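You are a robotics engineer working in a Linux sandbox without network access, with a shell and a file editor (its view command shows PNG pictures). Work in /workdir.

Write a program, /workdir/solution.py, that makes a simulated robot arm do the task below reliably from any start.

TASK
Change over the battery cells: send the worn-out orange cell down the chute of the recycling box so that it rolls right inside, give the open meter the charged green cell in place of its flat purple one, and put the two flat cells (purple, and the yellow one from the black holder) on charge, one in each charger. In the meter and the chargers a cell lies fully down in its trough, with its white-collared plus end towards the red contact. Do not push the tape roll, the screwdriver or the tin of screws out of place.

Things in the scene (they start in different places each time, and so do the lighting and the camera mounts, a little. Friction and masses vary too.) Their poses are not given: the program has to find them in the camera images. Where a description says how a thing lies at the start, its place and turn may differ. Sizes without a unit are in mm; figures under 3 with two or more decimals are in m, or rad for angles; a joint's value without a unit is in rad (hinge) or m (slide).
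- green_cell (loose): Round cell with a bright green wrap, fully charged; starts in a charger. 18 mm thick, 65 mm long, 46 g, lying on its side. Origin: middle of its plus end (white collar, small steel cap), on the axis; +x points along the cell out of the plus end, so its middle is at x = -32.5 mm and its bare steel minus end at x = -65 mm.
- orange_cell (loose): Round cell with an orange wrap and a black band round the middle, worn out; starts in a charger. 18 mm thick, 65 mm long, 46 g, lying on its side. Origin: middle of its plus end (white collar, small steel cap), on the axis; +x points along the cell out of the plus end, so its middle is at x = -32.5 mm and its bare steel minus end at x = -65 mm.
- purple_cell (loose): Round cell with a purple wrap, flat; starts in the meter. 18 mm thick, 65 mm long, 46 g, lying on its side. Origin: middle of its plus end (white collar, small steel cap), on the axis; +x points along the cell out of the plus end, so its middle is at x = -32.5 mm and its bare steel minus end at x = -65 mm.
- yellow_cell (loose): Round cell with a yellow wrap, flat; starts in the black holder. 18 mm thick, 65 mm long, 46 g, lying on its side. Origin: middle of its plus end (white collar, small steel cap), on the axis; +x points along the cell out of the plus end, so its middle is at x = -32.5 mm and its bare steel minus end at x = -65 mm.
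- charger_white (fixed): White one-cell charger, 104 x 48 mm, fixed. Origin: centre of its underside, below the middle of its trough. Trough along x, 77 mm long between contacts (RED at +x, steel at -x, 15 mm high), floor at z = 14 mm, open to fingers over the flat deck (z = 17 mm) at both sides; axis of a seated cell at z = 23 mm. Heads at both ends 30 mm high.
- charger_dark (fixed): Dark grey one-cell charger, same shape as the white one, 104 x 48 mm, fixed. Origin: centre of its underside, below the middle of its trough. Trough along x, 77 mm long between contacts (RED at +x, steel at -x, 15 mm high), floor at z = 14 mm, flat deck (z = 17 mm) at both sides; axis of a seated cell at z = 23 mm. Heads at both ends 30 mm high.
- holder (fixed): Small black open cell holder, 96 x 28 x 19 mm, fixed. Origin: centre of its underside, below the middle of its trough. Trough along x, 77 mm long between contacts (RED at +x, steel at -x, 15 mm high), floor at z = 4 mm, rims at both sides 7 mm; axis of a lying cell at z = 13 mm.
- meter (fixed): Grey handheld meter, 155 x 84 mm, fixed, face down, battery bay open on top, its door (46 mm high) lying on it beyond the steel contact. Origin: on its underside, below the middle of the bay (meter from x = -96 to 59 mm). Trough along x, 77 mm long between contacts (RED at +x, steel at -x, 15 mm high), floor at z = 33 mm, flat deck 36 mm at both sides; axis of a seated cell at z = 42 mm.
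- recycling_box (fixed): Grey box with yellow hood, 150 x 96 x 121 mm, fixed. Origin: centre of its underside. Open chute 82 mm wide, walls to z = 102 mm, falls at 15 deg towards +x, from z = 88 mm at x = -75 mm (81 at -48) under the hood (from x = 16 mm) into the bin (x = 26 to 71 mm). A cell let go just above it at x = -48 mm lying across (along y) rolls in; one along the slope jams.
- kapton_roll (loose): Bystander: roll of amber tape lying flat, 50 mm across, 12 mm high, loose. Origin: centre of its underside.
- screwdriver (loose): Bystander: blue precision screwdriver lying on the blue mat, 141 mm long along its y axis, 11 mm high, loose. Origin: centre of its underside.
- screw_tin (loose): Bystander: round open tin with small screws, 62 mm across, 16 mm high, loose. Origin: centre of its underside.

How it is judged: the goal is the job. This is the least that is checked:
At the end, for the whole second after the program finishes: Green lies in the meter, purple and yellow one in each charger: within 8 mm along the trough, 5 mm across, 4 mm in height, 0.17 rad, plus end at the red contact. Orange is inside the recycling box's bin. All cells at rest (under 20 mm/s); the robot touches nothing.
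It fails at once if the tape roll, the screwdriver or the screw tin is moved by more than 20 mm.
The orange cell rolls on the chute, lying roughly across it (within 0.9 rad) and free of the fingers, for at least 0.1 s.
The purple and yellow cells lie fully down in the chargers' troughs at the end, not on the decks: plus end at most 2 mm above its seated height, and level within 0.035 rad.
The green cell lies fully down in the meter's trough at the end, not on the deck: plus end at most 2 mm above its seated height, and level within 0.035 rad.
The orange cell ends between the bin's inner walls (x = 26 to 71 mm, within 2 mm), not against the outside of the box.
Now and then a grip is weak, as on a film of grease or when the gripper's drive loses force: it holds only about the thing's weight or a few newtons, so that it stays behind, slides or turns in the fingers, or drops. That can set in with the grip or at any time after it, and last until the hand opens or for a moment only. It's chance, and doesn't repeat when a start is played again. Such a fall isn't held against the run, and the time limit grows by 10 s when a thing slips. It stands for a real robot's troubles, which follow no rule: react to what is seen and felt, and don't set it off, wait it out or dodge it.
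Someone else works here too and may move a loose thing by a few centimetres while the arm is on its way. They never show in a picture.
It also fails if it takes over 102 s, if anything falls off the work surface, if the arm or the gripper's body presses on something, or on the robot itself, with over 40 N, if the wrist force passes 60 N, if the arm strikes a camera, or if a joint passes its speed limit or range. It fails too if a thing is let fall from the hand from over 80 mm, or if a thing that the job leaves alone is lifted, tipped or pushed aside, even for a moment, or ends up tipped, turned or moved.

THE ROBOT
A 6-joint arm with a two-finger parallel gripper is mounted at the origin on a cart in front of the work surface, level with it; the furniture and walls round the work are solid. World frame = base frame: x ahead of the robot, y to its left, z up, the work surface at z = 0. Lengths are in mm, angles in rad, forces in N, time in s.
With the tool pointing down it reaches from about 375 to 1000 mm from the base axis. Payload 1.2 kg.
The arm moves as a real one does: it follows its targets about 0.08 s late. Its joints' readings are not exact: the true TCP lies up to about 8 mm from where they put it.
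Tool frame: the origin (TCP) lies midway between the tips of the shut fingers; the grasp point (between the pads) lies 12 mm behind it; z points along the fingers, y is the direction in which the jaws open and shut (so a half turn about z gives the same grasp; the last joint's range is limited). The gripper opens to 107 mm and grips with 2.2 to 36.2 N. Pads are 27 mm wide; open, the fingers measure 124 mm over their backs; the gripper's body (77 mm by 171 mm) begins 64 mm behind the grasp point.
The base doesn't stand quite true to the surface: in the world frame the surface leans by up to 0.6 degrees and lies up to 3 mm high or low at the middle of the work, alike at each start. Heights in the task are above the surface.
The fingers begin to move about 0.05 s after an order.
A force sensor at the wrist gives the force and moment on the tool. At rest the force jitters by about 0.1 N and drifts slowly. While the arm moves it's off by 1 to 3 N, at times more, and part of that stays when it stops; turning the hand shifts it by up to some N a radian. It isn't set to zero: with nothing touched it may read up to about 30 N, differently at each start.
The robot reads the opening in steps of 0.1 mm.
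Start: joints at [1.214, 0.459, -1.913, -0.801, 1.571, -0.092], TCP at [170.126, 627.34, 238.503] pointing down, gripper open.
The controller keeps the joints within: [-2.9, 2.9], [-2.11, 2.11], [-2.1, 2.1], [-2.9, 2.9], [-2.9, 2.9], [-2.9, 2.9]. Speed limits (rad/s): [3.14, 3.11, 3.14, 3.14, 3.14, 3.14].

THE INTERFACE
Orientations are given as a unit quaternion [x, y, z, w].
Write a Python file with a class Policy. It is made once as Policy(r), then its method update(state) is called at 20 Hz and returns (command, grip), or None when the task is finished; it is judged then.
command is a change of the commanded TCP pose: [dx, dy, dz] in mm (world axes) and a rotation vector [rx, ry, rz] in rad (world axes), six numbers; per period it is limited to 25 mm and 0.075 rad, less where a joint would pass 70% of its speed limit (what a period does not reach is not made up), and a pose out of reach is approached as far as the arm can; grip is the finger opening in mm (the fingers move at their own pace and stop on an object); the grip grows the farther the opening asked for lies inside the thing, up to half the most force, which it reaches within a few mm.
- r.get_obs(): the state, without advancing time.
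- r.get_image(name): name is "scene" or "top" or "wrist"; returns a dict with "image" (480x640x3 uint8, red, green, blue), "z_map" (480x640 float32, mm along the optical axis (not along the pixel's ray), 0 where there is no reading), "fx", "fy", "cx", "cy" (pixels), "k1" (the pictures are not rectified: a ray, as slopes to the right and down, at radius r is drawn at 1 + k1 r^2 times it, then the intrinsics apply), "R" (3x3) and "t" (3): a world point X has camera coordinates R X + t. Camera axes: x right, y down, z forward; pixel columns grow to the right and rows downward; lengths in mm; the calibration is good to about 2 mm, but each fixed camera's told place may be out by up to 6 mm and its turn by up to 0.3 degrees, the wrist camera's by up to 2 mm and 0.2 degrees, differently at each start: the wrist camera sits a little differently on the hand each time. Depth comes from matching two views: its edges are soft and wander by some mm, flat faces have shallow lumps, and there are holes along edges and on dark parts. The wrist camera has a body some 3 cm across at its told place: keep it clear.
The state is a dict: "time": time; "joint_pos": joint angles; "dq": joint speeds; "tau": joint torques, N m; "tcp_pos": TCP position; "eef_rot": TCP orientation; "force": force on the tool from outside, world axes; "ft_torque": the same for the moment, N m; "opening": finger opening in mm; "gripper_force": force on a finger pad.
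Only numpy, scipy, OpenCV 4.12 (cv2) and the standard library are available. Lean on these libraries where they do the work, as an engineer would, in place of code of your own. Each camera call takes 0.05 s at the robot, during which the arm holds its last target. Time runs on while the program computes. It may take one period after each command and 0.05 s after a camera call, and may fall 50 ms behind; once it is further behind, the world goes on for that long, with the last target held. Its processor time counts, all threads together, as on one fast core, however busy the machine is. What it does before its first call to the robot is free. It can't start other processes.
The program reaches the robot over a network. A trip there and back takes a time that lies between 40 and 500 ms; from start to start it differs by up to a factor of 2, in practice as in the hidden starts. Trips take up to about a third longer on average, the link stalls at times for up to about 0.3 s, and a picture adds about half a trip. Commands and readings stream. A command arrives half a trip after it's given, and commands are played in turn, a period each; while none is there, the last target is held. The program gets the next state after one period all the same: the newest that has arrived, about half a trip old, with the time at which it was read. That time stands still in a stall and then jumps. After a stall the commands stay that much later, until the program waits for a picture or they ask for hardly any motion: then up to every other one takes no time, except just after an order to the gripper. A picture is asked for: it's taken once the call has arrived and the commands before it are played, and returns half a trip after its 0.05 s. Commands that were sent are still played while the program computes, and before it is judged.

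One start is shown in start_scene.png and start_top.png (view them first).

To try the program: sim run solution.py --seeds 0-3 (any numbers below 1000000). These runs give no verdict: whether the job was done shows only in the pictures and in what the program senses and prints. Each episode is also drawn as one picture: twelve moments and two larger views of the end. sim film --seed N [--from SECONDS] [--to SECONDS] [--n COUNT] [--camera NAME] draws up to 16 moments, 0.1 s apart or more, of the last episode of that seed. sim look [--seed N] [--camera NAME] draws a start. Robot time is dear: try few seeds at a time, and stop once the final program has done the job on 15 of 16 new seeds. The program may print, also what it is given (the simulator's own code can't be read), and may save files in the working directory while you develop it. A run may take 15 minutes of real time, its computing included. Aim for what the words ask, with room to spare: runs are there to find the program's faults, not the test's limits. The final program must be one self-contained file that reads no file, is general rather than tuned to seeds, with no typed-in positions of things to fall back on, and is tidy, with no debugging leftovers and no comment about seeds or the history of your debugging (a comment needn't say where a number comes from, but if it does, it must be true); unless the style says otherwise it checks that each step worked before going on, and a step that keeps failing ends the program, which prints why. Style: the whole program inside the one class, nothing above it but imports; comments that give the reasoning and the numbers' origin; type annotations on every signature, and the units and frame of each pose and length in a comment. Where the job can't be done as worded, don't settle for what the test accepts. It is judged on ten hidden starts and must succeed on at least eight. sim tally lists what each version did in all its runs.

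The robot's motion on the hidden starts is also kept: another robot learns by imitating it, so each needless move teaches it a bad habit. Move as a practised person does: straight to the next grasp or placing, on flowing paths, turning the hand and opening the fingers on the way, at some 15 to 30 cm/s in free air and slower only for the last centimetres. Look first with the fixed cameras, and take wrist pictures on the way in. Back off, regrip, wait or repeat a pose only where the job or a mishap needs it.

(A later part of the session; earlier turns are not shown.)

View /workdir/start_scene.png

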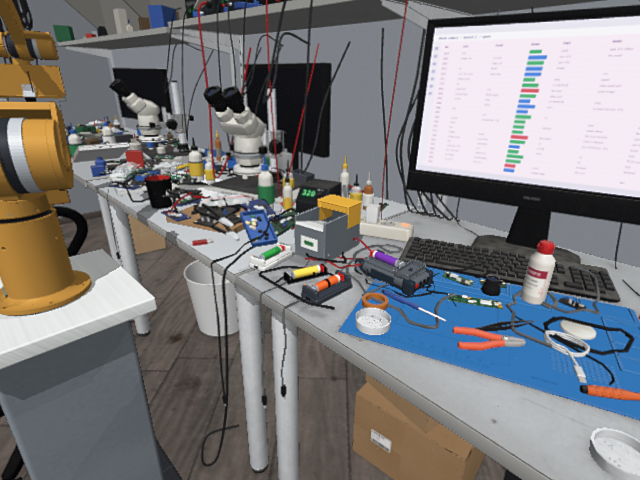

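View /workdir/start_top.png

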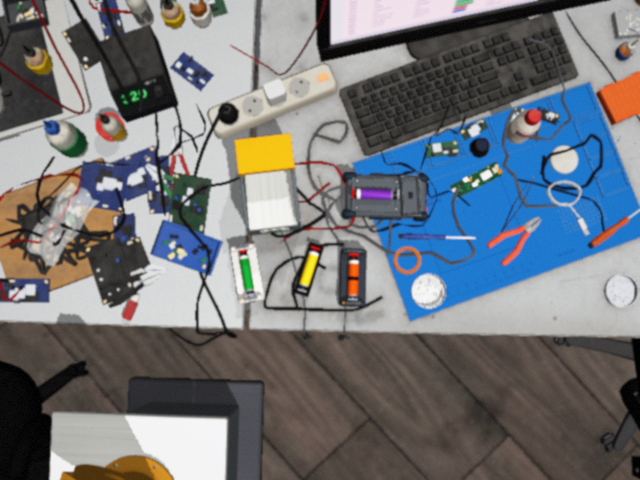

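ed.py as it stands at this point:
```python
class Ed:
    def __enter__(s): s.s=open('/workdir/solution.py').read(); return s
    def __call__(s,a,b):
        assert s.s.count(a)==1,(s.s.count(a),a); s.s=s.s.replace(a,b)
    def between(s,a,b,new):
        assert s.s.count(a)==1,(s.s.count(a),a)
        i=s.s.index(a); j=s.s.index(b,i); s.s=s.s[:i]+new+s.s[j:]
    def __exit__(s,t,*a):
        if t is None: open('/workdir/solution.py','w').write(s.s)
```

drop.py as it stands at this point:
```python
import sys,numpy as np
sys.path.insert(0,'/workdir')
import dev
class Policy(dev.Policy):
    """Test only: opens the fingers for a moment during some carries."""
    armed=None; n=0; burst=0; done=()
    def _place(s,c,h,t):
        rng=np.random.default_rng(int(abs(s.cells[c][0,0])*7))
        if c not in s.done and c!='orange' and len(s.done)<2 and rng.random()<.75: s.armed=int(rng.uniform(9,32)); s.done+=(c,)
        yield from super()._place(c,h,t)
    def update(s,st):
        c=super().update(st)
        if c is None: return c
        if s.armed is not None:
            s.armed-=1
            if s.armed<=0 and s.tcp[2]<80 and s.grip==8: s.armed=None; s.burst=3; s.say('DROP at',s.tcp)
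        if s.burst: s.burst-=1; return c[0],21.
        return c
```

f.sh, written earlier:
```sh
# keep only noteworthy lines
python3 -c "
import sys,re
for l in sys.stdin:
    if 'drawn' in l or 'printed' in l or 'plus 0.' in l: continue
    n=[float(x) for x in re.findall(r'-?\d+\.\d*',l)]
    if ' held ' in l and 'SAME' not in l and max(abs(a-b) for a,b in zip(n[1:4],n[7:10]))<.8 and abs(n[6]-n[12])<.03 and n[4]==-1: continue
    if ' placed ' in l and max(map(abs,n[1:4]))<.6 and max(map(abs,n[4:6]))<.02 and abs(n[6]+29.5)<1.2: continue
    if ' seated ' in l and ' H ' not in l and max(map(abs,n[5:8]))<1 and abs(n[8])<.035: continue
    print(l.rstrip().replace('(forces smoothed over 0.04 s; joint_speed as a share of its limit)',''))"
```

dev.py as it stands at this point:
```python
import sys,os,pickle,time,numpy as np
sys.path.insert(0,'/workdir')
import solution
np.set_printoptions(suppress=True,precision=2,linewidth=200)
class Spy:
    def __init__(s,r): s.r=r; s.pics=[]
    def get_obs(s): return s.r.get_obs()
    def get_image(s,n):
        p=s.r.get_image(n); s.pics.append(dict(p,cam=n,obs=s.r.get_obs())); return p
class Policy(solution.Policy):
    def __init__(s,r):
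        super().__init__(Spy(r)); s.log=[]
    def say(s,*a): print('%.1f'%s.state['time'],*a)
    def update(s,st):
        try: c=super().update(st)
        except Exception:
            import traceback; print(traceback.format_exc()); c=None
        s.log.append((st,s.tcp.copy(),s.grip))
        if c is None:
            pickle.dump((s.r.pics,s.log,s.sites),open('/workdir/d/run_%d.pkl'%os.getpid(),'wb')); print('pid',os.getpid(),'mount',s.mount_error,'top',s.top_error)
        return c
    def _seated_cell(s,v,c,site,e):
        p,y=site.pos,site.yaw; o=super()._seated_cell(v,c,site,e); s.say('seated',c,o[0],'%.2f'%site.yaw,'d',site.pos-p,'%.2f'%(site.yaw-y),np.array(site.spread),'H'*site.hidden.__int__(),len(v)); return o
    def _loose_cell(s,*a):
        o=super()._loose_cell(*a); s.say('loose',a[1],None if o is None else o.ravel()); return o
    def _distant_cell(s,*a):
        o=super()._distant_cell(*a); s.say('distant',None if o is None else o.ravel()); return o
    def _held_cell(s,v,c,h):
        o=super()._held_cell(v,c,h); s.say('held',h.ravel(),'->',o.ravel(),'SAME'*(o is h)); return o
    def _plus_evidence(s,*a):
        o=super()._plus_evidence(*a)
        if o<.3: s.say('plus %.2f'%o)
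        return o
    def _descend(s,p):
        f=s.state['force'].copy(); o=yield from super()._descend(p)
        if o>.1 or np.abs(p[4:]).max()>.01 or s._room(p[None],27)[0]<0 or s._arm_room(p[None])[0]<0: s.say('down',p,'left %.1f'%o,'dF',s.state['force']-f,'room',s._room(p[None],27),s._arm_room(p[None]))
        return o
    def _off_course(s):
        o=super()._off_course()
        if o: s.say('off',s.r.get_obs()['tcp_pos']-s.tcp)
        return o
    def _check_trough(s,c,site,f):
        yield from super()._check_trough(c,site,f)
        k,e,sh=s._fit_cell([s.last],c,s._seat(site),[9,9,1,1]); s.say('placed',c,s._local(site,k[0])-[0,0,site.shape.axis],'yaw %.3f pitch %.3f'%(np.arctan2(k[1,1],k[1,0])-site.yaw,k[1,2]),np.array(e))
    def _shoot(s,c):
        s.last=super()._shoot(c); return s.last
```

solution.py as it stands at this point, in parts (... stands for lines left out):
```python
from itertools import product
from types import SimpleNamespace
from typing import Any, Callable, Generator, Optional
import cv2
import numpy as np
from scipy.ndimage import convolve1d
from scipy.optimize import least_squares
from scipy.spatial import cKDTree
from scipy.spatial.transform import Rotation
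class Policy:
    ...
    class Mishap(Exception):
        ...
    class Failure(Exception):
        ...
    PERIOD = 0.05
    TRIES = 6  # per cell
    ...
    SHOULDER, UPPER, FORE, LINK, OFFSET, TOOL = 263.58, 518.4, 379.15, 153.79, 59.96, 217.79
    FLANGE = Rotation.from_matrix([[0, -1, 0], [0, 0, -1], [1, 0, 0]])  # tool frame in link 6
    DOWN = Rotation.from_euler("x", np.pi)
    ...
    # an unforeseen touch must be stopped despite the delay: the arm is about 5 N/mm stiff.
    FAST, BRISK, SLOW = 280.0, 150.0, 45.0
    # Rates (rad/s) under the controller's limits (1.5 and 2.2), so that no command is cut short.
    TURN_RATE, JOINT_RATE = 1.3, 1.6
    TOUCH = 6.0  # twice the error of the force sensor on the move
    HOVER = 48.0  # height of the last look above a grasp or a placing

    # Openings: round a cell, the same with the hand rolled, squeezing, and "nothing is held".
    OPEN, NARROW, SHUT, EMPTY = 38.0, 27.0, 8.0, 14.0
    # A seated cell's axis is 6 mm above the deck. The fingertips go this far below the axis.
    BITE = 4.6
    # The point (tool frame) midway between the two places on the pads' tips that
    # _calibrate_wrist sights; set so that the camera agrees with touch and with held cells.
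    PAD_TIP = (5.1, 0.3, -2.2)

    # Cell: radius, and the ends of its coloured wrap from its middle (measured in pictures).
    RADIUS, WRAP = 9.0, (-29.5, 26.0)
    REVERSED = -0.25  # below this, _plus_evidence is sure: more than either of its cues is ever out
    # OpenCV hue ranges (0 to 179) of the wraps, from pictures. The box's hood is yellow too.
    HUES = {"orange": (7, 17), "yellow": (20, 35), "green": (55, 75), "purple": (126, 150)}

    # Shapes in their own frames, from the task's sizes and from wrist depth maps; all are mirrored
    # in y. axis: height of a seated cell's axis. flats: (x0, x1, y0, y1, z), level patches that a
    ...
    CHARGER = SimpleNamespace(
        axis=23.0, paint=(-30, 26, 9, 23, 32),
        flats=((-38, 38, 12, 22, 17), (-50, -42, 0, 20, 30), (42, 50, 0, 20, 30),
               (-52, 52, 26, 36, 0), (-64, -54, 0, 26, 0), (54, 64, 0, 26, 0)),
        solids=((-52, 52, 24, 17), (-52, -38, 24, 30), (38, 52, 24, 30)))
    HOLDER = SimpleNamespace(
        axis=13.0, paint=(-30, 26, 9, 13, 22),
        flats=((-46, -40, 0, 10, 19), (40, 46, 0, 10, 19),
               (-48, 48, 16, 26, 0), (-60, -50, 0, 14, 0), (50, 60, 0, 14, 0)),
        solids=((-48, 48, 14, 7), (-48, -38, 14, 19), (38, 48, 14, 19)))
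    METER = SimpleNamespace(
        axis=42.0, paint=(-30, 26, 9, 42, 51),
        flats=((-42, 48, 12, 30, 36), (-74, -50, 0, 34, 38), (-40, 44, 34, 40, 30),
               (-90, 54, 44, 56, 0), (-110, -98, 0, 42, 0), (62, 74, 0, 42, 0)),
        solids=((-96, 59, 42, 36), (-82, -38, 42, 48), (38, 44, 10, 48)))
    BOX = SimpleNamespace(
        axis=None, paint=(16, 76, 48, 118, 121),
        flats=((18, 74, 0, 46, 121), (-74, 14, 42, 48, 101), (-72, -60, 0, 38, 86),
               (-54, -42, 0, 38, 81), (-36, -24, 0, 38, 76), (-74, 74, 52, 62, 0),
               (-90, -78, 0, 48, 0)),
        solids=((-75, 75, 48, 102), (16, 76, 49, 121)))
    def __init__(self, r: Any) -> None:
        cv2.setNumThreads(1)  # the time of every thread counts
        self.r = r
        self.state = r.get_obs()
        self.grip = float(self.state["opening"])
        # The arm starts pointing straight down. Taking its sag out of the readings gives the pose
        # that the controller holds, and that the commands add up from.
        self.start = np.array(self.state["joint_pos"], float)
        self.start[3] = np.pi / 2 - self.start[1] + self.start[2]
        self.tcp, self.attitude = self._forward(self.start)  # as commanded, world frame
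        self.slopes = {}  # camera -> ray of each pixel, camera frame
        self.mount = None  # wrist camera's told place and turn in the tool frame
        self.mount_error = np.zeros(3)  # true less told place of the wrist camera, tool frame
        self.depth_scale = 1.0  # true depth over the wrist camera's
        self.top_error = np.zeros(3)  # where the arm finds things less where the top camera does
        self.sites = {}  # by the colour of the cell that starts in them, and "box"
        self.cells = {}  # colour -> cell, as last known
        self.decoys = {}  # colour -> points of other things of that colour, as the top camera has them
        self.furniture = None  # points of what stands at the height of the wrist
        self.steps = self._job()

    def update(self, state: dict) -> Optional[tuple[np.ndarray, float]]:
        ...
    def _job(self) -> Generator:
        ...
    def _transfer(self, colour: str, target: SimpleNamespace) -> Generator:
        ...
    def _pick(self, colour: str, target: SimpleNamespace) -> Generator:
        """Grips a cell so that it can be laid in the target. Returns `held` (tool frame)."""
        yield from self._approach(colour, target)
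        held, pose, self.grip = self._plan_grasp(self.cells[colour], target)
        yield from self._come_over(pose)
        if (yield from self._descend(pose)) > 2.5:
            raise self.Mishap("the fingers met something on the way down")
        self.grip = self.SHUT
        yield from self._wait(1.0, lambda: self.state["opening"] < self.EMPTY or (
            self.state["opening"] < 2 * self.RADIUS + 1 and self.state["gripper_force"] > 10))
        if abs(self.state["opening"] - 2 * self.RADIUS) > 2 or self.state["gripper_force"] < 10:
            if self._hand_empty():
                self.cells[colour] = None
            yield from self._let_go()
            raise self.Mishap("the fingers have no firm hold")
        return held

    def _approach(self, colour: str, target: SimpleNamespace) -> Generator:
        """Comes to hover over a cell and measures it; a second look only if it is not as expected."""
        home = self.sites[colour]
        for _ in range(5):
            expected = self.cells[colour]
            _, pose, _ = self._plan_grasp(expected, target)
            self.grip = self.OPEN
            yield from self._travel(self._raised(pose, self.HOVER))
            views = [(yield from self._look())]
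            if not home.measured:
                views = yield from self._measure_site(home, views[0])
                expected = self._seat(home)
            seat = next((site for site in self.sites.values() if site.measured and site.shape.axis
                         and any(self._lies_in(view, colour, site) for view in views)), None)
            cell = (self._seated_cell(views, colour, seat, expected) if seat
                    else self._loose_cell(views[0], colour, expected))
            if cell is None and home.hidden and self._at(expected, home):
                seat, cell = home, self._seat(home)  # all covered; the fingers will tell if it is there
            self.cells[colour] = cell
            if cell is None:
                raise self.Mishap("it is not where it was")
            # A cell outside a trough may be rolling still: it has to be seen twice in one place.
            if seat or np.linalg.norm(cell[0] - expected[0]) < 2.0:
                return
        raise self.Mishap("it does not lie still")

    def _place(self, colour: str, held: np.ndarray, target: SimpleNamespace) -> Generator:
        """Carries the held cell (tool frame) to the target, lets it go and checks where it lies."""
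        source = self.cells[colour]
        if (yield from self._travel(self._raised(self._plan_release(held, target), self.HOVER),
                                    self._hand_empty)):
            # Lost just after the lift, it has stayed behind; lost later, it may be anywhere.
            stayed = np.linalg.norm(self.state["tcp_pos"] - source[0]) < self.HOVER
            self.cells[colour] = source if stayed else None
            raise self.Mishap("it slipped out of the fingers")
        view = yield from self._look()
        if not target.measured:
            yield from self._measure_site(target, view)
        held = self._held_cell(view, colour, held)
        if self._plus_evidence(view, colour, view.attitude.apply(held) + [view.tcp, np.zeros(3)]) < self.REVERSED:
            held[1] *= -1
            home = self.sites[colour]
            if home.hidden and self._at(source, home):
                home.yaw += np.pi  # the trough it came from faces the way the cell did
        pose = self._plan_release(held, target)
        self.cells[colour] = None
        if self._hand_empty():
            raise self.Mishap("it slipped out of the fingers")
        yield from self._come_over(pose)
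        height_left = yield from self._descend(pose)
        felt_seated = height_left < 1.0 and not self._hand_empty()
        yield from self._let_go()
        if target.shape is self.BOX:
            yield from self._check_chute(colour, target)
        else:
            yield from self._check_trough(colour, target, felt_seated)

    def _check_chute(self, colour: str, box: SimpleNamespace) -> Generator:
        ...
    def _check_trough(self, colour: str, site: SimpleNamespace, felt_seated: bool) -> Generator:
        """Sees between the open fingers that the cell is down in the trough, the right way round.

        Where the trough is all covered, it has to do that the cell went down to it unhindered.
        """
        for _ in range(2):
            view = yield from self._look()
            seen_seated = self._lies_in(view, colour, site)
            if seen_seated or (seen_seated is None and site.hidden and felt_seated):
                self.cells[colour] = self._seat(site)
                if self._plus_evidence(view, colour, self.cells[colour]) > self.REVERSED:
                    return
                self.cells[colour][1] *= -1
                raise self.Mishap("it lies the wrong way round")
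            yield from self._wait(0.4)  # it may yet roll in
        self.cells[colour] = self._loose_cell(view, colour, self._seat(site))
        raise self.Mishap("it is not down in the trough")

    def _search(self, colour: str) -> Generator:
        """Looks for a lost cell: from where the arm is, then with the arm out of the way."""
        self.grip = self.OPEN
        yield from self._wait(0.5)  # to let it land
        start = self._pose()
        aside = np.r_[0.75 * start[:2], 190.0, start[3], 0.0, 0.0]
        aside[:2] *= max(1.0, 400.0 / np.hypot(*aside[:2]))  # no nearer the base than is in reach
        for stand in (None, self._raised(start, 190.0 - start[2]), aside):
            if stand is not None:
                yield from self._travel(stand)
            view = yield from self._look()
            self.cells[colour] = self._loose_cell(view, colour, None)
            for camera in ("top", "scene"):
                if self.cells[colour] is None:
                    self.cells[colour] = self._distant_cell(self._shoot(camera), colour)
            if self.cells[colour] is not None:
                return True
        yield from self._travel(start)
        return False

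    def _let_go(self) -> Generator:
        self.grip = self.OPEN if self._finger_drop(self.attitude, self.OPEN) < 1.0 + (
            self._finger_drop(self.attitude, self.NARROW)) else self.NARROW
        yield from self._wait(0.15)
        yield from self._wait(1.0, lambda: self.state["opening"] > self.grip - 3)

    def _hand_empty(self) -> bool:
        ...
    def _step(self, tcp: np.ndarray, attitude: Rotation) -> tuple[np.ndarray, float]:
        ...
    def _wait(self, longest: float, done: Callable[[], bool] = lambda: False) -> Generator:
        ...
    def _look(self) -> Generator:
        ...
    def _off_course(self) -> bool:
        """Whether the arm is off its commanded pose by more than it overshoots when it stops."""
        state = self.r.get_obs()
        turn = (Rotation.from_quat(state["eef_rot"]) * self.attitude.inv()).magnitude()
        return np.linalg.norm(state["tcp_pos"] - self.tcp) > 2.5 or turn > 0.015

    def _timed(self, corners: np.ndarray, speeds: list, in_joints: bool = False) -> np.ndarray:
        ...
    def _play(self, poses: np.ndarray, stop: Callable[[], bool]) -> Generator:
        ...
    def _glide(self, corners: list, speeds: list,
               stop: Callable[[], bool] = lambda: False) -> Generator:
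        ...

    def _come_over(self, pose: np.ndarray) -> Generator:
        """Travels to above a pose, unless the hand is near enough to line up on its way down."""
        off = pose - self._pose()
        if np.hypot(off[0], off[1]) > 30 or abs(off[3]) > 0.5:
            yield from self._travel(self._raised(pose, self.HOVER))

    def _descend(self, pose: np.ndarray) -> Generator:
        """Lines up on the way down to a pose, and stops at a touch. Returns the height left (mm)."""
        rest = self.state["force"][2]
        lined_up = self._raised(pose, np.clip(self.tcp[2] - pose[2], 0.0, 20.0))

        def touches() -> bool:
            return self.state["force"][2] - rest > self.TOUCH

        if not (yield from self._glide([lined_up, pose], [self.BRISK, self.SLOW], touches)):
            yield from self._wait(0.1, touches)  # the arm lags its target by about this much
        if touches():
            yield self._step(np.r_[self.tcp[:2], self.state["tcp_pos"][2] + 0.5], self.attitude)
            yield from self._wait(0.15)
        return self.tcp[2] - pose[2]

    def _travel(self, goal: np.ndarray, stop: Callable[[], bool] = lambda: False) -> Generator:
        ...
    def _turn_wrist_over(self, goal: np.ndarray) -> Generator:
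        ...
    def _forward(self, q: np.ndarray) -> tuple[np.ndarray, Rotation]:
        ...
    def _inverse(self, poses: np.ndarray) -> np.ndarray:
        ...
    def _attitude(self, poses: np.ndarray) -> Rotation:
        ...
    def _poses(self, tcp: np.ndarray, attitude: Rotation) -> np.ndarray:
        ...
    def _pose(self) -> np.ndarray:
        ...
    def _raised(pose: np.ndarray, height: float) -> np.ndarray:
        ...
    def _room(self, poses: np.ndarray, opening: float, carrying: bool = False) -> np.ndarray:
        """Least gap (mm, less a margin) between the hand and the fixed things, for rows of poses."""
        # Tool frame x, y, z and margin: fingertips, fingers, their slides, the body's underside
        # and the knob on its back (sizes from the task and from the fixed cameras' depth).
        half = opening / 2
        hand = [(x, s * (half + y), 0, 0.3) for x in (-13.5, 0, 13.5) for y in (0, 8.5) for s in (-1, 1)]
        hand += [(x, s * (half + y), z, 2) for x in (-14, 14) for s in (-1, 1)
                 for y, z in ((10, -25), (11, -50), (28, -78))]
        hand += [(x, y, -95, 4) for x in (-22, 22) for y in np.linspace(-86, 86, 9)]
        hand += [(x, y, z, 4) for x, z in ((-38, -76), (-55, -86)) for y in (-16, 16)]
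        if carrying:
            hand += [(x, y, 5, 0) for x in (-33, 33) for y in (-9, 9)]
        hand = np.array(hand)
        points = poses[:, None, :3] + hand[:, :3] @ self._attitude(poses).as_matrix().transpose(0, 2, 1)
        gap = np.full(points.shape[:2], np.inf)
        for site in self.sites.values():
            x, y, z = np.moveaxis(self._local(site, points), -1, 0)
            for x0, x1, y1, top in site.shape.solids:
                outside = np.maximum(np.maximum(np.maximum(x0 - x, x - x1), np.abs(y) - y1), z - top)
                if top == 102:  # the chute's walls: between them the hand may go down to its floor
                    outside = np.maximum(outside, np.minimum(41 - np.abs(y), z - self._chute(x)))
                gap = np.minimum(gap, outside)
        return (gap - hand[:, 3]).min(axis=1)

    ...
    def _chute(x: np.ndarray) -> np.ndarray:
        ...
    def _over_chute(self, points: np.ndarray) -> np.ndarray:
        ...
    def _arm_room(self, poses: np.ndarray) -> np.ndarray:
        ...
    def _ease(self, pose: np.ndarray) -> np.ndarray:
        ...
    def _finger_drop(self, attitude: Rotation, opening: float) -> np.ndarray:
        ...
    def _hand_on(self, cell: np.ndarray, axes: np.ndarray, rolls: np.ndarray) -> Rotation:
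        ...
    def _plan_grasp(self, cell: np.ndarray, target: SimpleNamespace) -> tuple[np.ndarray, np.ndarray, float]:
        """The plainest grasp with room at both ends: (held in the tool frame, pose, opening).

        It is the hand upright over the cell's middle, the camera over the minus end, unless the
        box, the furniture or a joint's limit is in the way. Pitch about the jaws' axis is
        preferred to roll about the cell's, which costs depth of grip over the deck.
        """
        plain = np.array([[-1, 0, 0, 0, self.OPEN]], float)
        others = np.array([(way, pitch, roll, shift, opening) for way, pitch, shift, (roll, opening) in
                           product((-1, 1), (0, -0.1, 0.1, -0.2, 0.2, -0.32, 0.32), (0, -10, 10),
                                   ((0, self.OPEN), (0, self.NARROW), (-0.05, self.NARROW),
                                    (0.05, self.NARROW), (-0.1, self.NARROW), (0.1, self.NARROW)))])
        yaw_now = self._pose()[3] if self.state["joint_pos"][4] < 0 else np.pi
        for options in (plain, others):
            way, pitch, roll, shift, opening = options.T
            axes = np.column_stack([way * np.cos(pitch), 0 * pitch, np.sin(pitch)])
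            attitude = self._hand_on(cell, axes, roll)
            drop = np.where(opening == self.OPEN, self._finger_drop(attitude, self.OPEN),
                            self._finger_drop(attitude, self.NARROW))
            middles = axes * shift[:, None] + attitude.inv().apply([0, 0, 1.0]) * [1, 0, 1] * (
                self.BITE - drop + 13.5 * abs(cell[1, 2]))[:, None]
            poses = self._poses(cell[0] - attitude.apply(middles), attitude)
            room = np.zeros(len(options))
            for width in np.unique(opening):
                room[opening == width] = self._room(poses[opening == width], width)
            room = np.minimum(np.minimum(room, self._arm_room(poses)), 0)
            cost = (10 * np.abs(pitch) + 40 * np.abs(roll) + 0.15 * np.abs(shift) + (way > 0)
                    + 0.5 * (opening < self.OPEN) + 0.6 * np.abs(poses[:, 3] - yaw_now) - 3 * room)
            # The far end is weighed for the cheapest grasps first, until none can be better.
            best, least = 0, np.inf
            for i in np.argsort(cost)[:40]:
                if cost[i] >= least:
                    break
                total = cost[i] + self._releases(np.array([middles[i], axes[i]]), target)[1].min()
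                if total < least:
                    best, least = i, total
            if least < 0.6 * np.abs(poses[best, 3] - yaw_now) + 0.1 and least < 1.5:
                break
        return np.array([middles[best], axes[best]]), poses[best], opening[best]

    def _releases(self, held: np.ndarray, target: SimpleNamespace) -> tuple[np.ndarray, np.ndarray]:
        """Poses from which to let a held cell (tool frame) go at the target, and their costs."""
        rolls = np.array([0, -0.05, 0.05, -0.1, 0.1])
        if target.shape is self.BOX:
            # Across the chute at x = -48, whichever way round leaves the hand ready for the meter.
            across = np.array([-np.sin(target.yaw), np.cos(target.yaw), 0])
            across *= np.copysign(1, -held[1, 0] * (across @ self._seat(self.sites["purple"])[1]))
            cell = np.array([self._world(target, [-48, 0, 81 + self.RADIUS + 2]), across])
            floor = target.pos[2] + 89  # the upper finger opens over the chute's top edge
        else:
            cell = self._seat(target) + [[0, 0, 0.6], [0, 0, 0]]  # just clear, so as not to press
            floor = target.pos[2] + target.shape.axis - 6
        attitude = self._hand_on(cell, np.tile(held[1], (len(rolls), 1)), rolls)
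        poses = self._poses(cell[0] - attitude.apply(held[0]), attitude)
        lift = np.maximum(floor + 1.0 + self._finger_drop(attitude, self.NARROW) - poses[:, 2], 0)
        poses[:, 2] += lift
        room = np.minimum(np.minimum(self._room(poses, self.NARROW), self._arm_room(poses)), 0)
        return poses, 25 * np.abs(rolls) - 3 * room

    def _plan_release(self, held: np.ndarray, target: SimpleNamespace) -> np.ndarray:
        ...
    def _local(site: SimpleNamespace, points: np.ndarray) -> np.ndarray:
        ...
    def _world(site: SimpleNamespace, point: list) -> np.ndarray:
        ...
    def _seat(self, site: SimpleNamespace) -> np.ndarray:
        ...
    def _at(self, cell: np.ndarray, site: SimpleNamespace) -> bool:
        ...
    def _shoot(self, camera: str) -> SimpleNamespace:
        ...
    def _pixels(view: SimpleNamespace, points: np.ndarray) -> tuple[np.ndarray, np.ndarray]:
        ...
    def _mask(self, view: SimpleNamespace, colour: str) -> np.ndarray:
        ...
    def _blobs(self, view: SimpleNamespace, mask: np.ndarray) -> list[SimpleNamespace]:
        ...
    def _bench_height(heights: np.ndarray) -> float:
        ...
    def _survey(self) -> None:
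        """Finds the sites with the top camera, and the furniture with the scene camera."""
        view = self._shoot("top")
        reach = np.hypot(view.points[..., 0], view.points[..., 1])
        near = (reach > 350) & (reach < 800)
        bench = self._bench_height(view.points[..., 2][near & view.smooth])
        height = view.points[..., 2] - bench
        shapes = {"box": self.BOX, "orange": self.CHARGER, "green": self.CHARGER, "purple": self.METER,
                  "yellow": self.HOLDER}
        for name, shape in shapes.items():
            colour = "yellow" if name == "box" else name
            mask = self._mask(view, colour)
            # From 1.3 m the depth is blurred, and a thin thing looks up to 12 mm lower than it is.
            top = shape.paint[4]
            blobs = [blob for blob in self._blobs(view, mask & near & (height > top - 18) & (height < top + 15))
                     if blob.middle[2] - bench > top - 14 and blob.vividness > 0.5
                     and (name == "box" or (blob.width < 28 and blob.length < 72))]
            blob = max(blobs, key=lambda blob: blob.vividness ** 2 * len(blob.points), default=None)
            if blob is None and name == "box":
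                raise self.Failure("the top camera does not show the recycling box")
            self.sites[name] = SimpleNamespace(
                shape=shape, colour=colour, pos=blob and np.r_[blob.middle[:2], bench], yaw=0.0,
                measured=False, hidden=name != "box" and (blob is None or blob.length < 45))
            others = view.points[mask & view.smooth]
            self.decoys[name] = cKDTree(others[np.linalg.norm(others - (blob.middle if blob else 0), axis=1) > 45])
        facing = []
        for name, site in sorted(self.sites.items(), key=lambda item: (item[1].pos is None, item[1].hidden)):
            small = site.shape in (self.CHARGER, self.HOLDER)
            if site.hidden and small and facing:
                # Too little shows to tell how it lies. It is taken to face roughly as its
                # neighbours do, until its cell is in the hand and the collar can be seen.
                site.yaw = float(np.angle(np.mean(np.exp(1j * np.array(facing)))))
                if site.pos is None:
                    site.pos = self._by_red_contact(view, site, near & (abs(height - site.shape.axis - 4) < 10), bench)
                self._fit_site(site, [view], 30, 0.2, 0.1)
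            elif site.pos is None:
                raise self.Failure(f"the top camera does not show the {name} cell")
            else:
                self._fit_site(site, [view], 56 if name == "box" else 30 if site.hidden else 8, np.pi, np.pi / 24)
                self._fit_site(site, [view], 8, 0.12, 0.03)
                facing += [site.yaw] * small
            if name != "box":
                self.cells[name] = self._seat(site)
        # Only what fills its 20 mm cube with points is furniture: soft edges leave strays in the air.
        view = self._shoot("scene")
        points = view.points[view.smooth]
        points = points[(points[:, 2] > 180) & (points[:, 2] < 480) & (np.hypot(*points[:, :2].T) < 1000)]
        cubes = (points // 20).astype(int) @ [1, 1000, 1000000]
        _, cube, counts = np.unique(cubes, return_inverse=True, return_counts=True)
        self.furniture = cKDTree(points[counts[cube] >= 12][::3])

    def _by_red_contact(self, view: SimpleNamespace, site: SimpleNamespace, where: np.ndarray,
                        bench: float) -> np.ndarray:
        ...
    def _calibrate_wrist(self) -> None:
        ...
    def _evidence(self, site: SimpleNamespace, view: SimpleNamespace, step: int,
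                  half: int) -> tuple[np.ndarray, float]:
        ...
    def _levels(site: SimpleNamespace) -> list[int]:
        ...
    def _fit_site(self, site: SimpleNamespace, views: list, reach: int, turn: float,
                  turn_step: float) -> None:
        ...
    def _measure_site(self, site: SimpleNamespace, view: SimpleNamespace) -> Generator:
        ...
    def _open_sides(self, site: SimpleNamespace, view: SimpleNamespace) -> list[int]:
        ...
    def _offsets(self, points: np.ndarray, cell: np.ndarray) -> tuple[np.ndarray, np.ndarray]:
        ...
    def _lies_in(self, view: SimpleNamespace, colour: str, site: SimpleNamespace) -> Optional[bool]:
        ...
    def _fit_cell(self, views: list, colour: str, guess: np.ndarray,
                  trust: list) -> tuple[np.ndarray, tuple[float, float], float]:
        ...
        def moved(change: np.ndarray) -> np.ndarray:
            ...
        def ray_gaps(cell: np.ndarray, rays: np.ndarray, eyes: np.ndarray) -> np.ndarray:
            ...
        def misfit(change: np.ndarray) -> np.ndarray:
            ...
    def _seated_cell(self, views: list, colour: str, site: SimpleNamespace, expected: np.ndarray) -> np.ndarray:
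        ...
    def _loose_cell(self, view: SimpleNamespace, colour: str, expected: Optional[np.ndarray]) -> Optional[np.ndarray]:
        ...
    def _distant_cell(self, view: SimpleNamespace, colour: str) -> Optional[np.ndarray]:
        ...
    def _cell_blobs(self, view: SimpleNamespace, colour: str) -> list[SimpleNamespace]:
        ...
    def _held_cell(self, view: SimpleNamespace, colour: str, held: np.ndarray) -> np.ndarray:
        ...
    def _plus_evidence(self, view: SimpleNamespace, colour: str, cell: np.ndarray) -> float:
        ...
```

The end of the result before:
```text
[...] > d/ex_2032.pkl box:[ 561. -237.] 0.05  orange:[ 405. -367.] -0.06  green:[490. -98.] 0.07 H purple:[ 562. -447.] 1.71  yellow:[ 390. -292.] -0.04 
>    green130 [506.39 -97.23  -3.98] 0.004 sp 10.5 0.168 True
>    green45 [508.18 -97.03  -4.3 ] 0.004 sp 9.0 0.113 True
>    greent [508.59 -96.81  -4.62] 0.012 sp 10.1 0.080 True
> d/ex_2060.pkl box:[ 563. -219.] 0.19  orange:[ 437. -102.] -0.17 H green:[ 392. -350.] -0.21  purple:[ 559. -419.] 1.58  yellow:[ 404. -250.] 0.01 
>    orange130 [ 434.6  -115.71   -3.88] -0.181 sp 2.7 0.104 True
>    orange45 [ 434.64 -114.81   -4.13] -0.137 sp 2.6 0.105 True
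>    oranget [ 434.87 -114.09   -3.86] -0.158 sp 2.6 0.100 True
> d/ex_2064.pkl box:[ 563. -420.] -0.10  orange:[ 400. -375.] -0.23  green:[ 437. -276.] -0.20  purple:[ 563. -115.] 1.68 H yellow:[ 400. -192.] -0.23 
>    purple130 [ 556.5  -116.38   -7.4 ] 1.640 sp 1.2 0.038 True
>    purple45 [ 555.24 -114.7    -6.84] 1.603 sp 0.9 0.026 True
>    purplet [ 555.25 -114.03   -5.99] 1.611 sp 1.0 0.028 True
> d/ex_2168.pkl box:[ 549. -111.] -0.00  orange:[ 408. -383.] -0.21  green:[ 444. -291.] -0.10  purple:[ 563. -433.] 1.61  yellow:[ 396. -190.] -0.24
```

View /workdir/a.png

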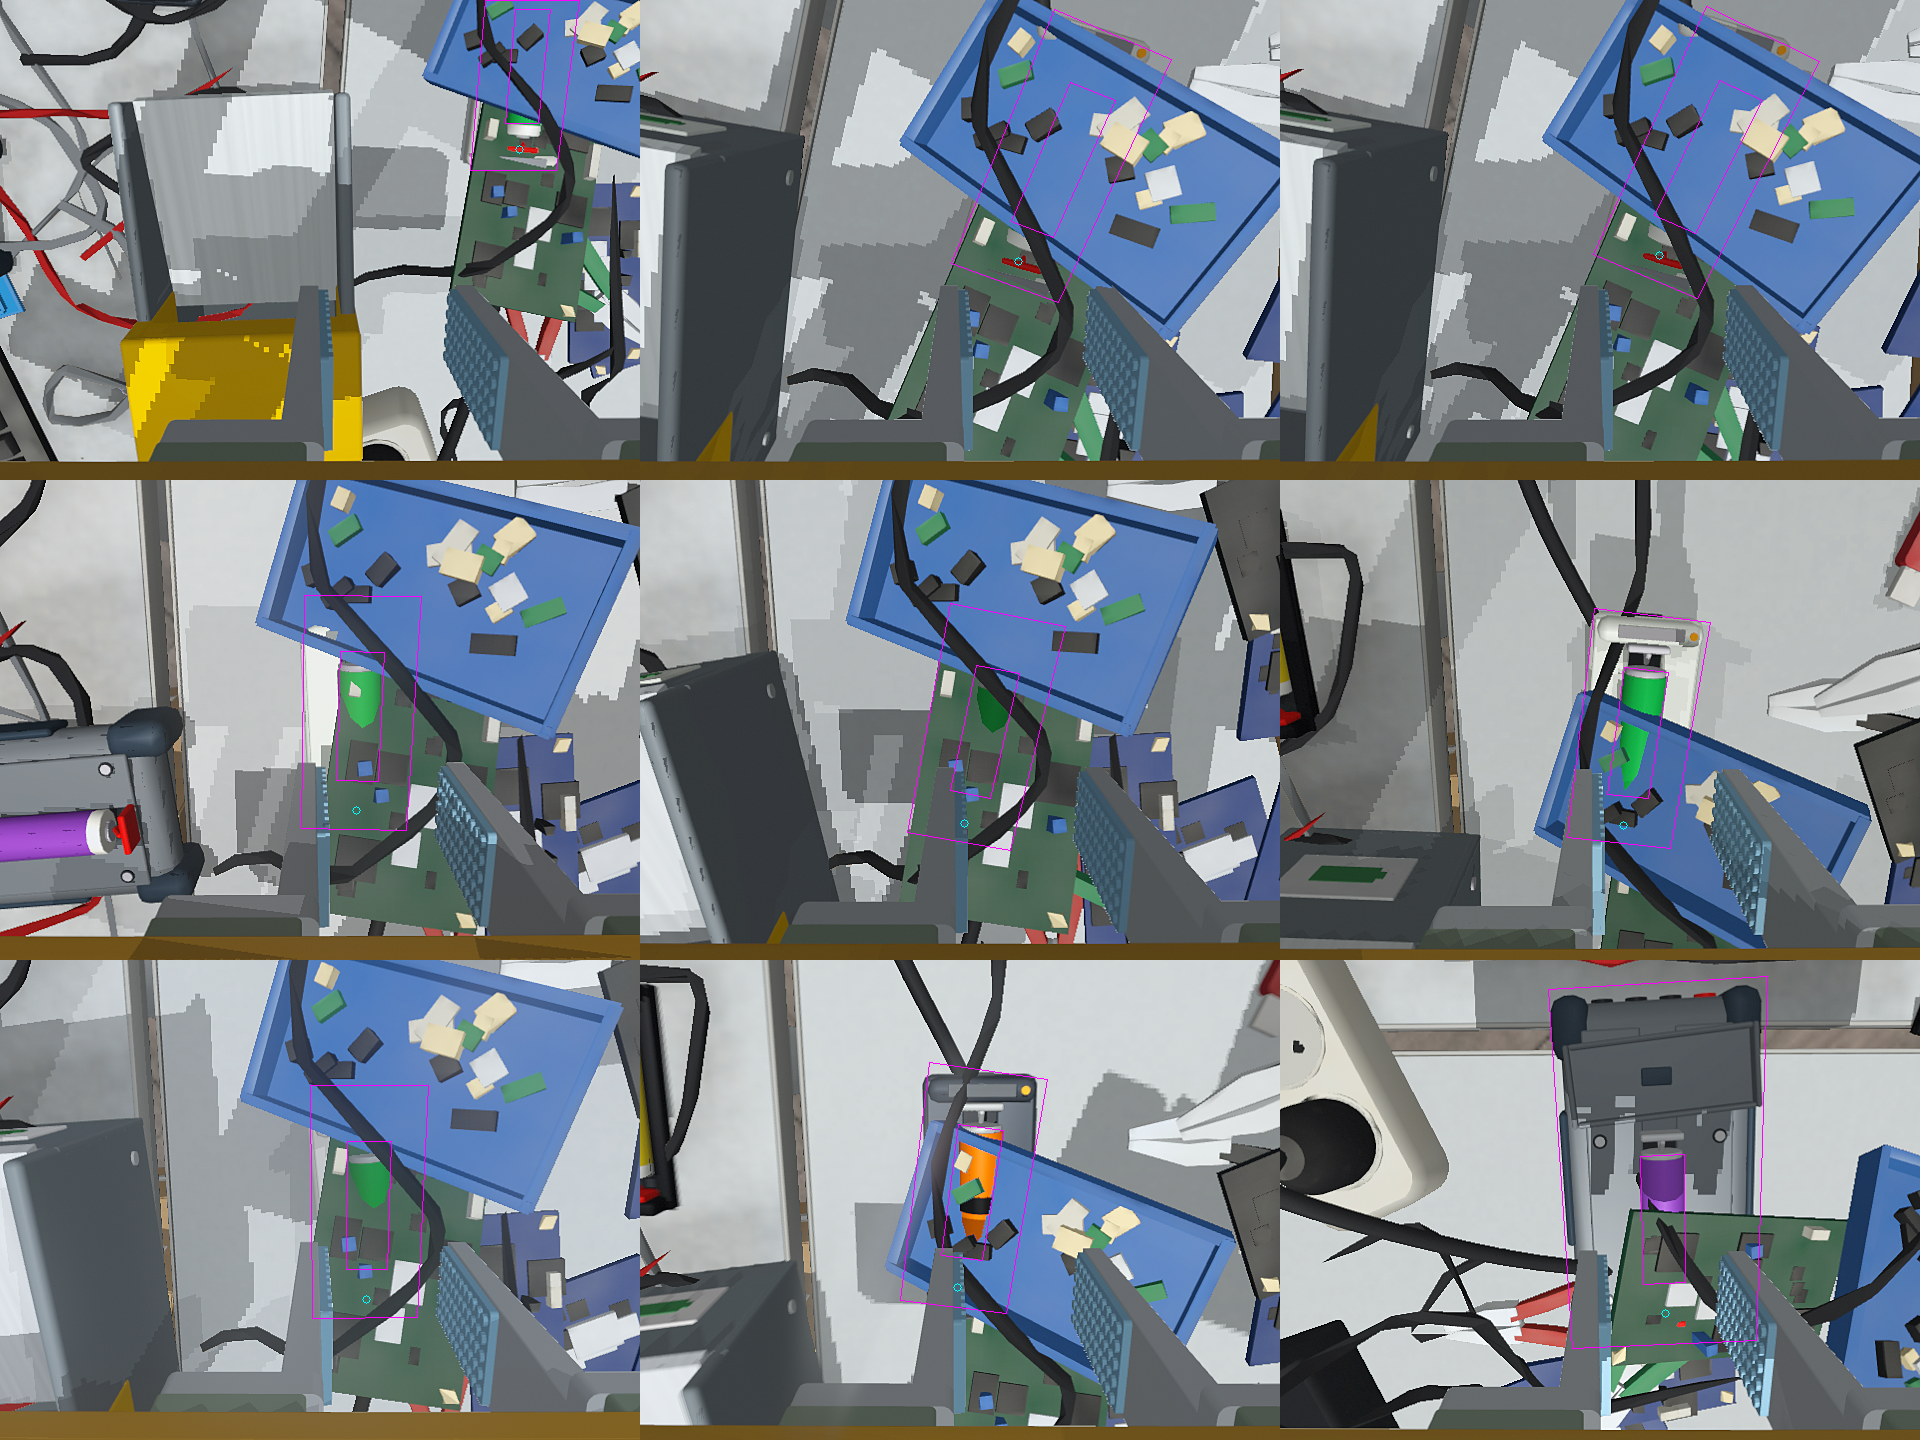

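```bash
cd /workdir && python3 - <<'E'
from ed import Ed
with Ed() as rep:
    rep('''    # Openings: round a cell, the same with the hand rolled, squeezing, and "nothing is held".
    OPEN, NARROW, SHUT, EMPTY = 38.0, 27.0, 8.0, 14.0
''','''    # Openings: round a cell, the same where room is short, over its ends, squeezing, "nothing held".
    OPEN, NARROW, ENDWISE, SHUT, EMPTY = 38.0, 27.0, 78.0, 8.0, 14.0
    FIRM = 8.0  # pad force of a usable hold: near half the full 18 N, and 18 times a cell's weight
''')
    rep('''    # Cell: radius, and the ends of its coloured wrap from its middle (measured in pictures).
    RADIUS, WRAP = 9.0, (-29.5, 26.0)''','''    # Cell: radius, length, and the ends of its coloured wrap from its middle (measured in pictures).
    RADIUS, LENGTH, WRAP = 9.0, 65.0, (-29.5, 26.0)''')
    rep('''        self.furniture = None  #''','''        self.hemmed_in = False  # whether the fingers have just found no room beside a stray cell
        self.furniture = None  #''')
    rep.between('''        yield from self._approach(colour, target)
        held, pose, self.grip''','''        for _ in range(5):
            expected''','''        view, seated = yield from self._approach(colour, target)
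        held, pose, opening = self._plan_grasp(self.cells[colour], target)
        if not seated and (self.hemmed_in or self._room(pose[None], opening)[0] < -0.5):
            self.hemmed_in = False
            yield from self._lay_in_the_open(colour, view)
            view, seated = yield from self._approach(colour, target)
            held, pose, opening = self._plan_grasp(self.cells[colour], target)
        self.grip = opening
        yield from self._come_over(pose)
        if (yield from self._descend(pose)) > 2.5:
            self.hemmed_in = not seated
            raise self.Mishap("the fingers met something on the way down")
        if not (yield from self._squeeze(2 * self.RADIUS)):
            if self._hand_empty():
                self.cells[colour] = None
            yield from self._let_go()
            raise self.Mishap("the fingers have no firm hold")
        return held

    def _squeeze(self, width: float) -> Generator:
        """Shuts the fingers on a thing of some width. Returns whether they hold it."""
        def holds() -> bool:
            return abs(self.state["opening"] - width) < 2 and self.state["gripper_force"] > self.FIRM

        self.grip = width - 2 * self.RADIUS + self.SHUT
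        yield from self._wait(1.0, lambda: holds() or self.state["opening"] < width - 4)
        return holds()

    def _lay_in_the_open(self, colour: str, view: SimpleNamespace) -> Generator:
        """Moves a stray cell by its ends, when it lies so close to something that no finger fits between."""
        cell = self.cells[colour]
        take, put = self._plan_shift(cell, view)
        self.grip = self.ENDWISE
        yield from self._travel(self._raised(take, self.HOVER))
        if (yield from self._descend(take)) > 4.0:
            raise self.Mishap("there is no room for the fingers at its ends either")
        if (yield from self._squeeze(self.LENGTH)):
            yield from self._glide([self._raised(take, 30.0), self._raised(put, 30.0)], [self.BRISK] * 2)
            yield from self._descend(put)
            self.cells[colour] = cell + [put[:3] - take[:3], np.zeros(3)]
        self.grip = self.ENDWISE
        yield from self._wait(0.3)
        yield from self._glide([self._raised(self._pose(), self.HOVER)], [self.BRISK])

    def _approach(self, colour: str, target: SimpleNamespace) -> Generator:
        """Comes to hover over a cell and measures it; a second look only if it is not as expected.

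        Returns the last view, and whether the cell lies in a trough.
        """
        home = self.sites[colour]
''')
    rep('''            self.grip = self.OPEN
            yield from self._travel(self._raised(pose, self.HOVER))
''','''            height = self.tcp[2]
            for step in self._travel(self._raised(pose, self.HOVER)):
                if self.grip != self.NARROW or self.tcp[2] > height + 20:  # first out of a tight spot
                    self.grip = self.OPEN
                yield step
''')
    rep('''< 2.0:
                return
        raise self.Mishap("it does not lie still")''','''< 2.0:
                return views[-1], seat is not None
        raise self.Mishap("it does not lie still")''')
    rep('''        height_left = yield from self._descend(pose)
''','''        height_left = yield from self._descend(pose, self._hand_empty)
''')
    rep('''        for _ in range(2):
            view = yield from self._look()
            seen_seated''','''        for _ in range(2):
            view = self._shoot("wrist")
            seen_seated''')
    rep('''        self.grip = self.OPEN
        yield from self._wait(0.5)  # to let it land''','''        self.grip = max(self.grip, self.NARROW)
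        yield from self._wait(0.5)  # to let it land''')
    rep('''        self.grip = self.OPEN if self._finger_drop(self.attitude, self.OPEN) < 1.0 + (
            self._finger_drop(self.attitude, self.NARROW)) else self.NARROW
''','''        """Opens the fingers, less wide if that would bring them closer to something already near."""
        wide, narrow = (self._room(self._pose()[None], width)[0] for width in (self.OPEN, self.NARROW))
        self.grip = self.OPEN if wide > min(narrow - 0.25, 1.5) else self.NARROW
''')
    rep("self.tcp) > 2.5 or turn","self.tcp) > 3.0 or turn")
    rep('''    def _descend(self, pose: np.ndarray) -> Generator:
        """Lines up on the way down to a pose, and stops at a touch. Returns the height left (mm)."""''','''    def _descend(self, pose: np.ndarray, stop: Callable[[], bool] = lambda: False) -> Generator:
        """Lines up on the way down to a pose, and stops at a touch. Returns the height left (mm)."""''')
    rep('''        if not (yield from self._glide([lined_up, pose], [self.BRISK, self.SLOW], touches)):''','''        if not (yield from self._glide([lined_up, pose], [self.BRISK, self.SLOW], lambda: touches() or stop())):''')
    rep('''        hand = [(x, s * (half + y), 0, 0.3) for x in (-13.5, 0, 13.5) for y in (0, 8.5) for s in (-1, 1)]''',
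        '''        hand = [(x, s * (half + y), 0, 0.3) for x in np.linspace(-13.5, 13.5, 5) for y in (0, 8.5)
                for s in (-1, 1)]''')
    rep('''(0, -0.1, 0.1, -0.2, 0.2, -0.32, 0.32), (0, -10, 10),''','''(0, -0.1, 0.1, -0.2, 0.2, -0.32, 0.32), (0, -10, 10, -18, 18),''')
    rep('''    def _releases(self''','''    def _plan_shift(self, cell: np.ndarray, view: SimpleNamespace) -> tuple[np.ndarray, np.ndarray]:
        """Poses at which to take a stray cell by its ends, and to lay it on clear bench nearby."""
        heading = np.arctan2(cell[1, 1], cell[1, 0])
        across = np.array([-np.sin(heading), np.cos(heading), 0])

        def poses(tcp: np.ndarray, yaws: np.ndarray) -> np.ndarray:
            return self._poses(tcp, Rotation.from_euler("z", yaws[:, None]) * self.DOWN)

        # The pads are wider than the cell, so they may have to meet it off their middle.
        aside, side = np.array(list(product((0, -4, 4, -8, 8, -11, 11), (-1, 1)))).T
        takes = poses(cell[0] + aside[:, None] * across - [0, 0, self.BITE], heading + side * np.pi / 2)
        room = np.minimum(self._room(takes, self.ENDWISE), self._arm_room(takes))
        best = np.argmax(np.minimum(room, 3.0) - 0.1 * abs(aside) - 0.3 * abs(takes[:, 3] - self._pose()[3]))
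        if room[best] < -2.0:
            raise self.Failure("a cell has rolled to where the fingers can reach neither its sides nor its ends")

        moves = np.array([(far * np.cos(way), far * np.sin(way), 0)
                          for far, way in product((20, 35, 50, 65), np.linspace(0, 2 * np.pi, 16, endpoint=False))])
        puts = takes[best] + np.hstack([moves, 0 * moves])
        regrips = poses(cell[0] + moves - [0, 0, self.BITE], np.full(len(moves), heading))
        room = np.min([self._room(puts, self.ENDWISE), self._room(regrips, self.OPEN), self._arm_room(puts)], axis=0)
        # Loose things are in no model, and the bench ends somewhere: prefer what the view shows to be level.
        points = view.points[::4, ::4][view.smooth[::4, ::4]]
        points = points[(self._offsets(points, cell)[1] > 3) & (points[:, 2] < view.tcp[2] - 5)]
        uneven = cKDTree(points[abs(points[:, 2] - (cell[0, 2] - self.RADIUS)) > 6, :2])
        clutter = uneven.query_ball_point((cell[0] + moves)[:, :2], 45, return_length=True)
        costs = -np.minimum(room, 8.0) + 0.04 * np.linalg.norm(moves, axis=1) + np.log1p(clutter / 10)
        return takes[best], puts[np.argmin(costs)]

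    def _releases(self''')
    rep('''            self.decoys[name] = cKDTree(others[np.linalg.norm(others - (blob.middle if blob else 0), axis=1) > 45])
''','''            self.decoys[name] = cKDTree(others[np.linalg.norm(others - (blob.middle if blob else 0), axis=1) > 45])
''')
E
sed -i 's/def _descend(s,p):/def _descend(s,p,*a):/; s/super()._descend(p)/super()._descend(p,*a)/' dev.py
cat >> dev.py <<'E'
    def _plan_shift(s,*a):
        o=super()._plan_shift(*a); s.say('shift',*o,s._room(np.array(o),78)); return o
E
sim run drop.py --seeds 121,123 > o1.txt; bash f.sh < o1.txt; sim run dev.py --seeds 105 > o2.txt; bash f.sh < o2.txt
```

```text
seed 121: ran (2.18 s, 0.24 s of it while the program computed)
  peaks : {'wrist_N': 0.02, 'joint_speed': 0.0}
    Traceback (most recent call last):
      File "/workdir/dev.py", line 15, in update
        try: c=super().update(st)
               ~~~~~~~~~~~~~~^^^^
      File "/workdir/solution.py", line 121, in update
        return next(self.steps, None)
      File "/workdir/solution.py", line 133, in _job
        yield from self._transfer(colour, self.sites[target])
      File "/workdir/solution.py", line 145, in _transfer
seed 105: ran (1.8 s, 0.16 s of it while the program computed)
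  peaks : {'wrist_N': 0.01, 'joint_speed': 0.0}
    Traceback (most recent call last):
      File "/workdir/dev.py", line 15, in update
        try: c=super().update(st)
               ~~~~~~~~~~~~~~^^^^
      File "/workdir/solution.py", line 121, in update
        return next(self.steps, None)
      File "/workdir/solution.py", line 133, in _job
        yield from self._transfer(colour, self.sites[target])
      File "/workdir/solution.py", line 145, in _transfer
Traceback (most recent call last):
  File "<string>", line 6, in <module>
    if ' held ' in l and 'SAME' not in l and max(abs(a-b) for a,b in zip(n[1:4],n[7:10]))<.8 and abs(n[6]-n[12])<.03 and n[4]==-1: continue
                                             ~~~^^^^^^^^^^^^^^^^^^^^^^^^^^^^^^^^^^^^^^^^^
ValueError: max() iterable argument is empty
Traceback (most recent call last):
  File "<string>", line 6, in <module>
    if ' held ' in l and 'SAME' not in l and max(abs(a-b) for a,b in zip(n[1:4],n[7:10]))<.8 and abs(n[6]-n[12])<.03 and n[4]==-1: continue
                                             ~~~^^^^^^^^^^^^^^^^^^^^^^^^^^^^^^^^^^^^^^^^^
ValueError: max() iterable argument is empty
```

```bash
cd /workdir && tail -22 o2.txt
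```

```text
  printed:
    Traceback (most recent call last):
      File "/workdir/dev.py", line 15, in update
        try: c=super().update(st)
               ~~~~~~~~~~~~~~^^^^
      File "/workdir/solution.py", line 121, in update
        return next(self.steps, None)
      File "/workdir/solution.py", line 133, in _job
        yield from self._transfer(colour, self.sites[target])
      File "/workdir/solution.py", line 145, in _transfer
        held = yield from self._pick(colour, target)
               ^^^^^^^^^^^^^^^^^^^^^^^^^^^^^^^^^^^^^
      File "/workdir/solution.py", line 154, in _pick
        view, seated = yield from self._approach(colour, target)
                       ^^^^^^^^^^^^^^^^^^^^^^^^^^^^^^^^^^^^^^^^^
      File "/workdir/solution.py", line 207, in _approach
        height = self.tcp[2]
                 ~~~~~~~~^^^
    IndexError: index 2 is out of bounds for axis 0 with size 1
    
    pid 3362 mount [-0.54 -0.97  0.59] top [0. 0. 0.]
1 run
```

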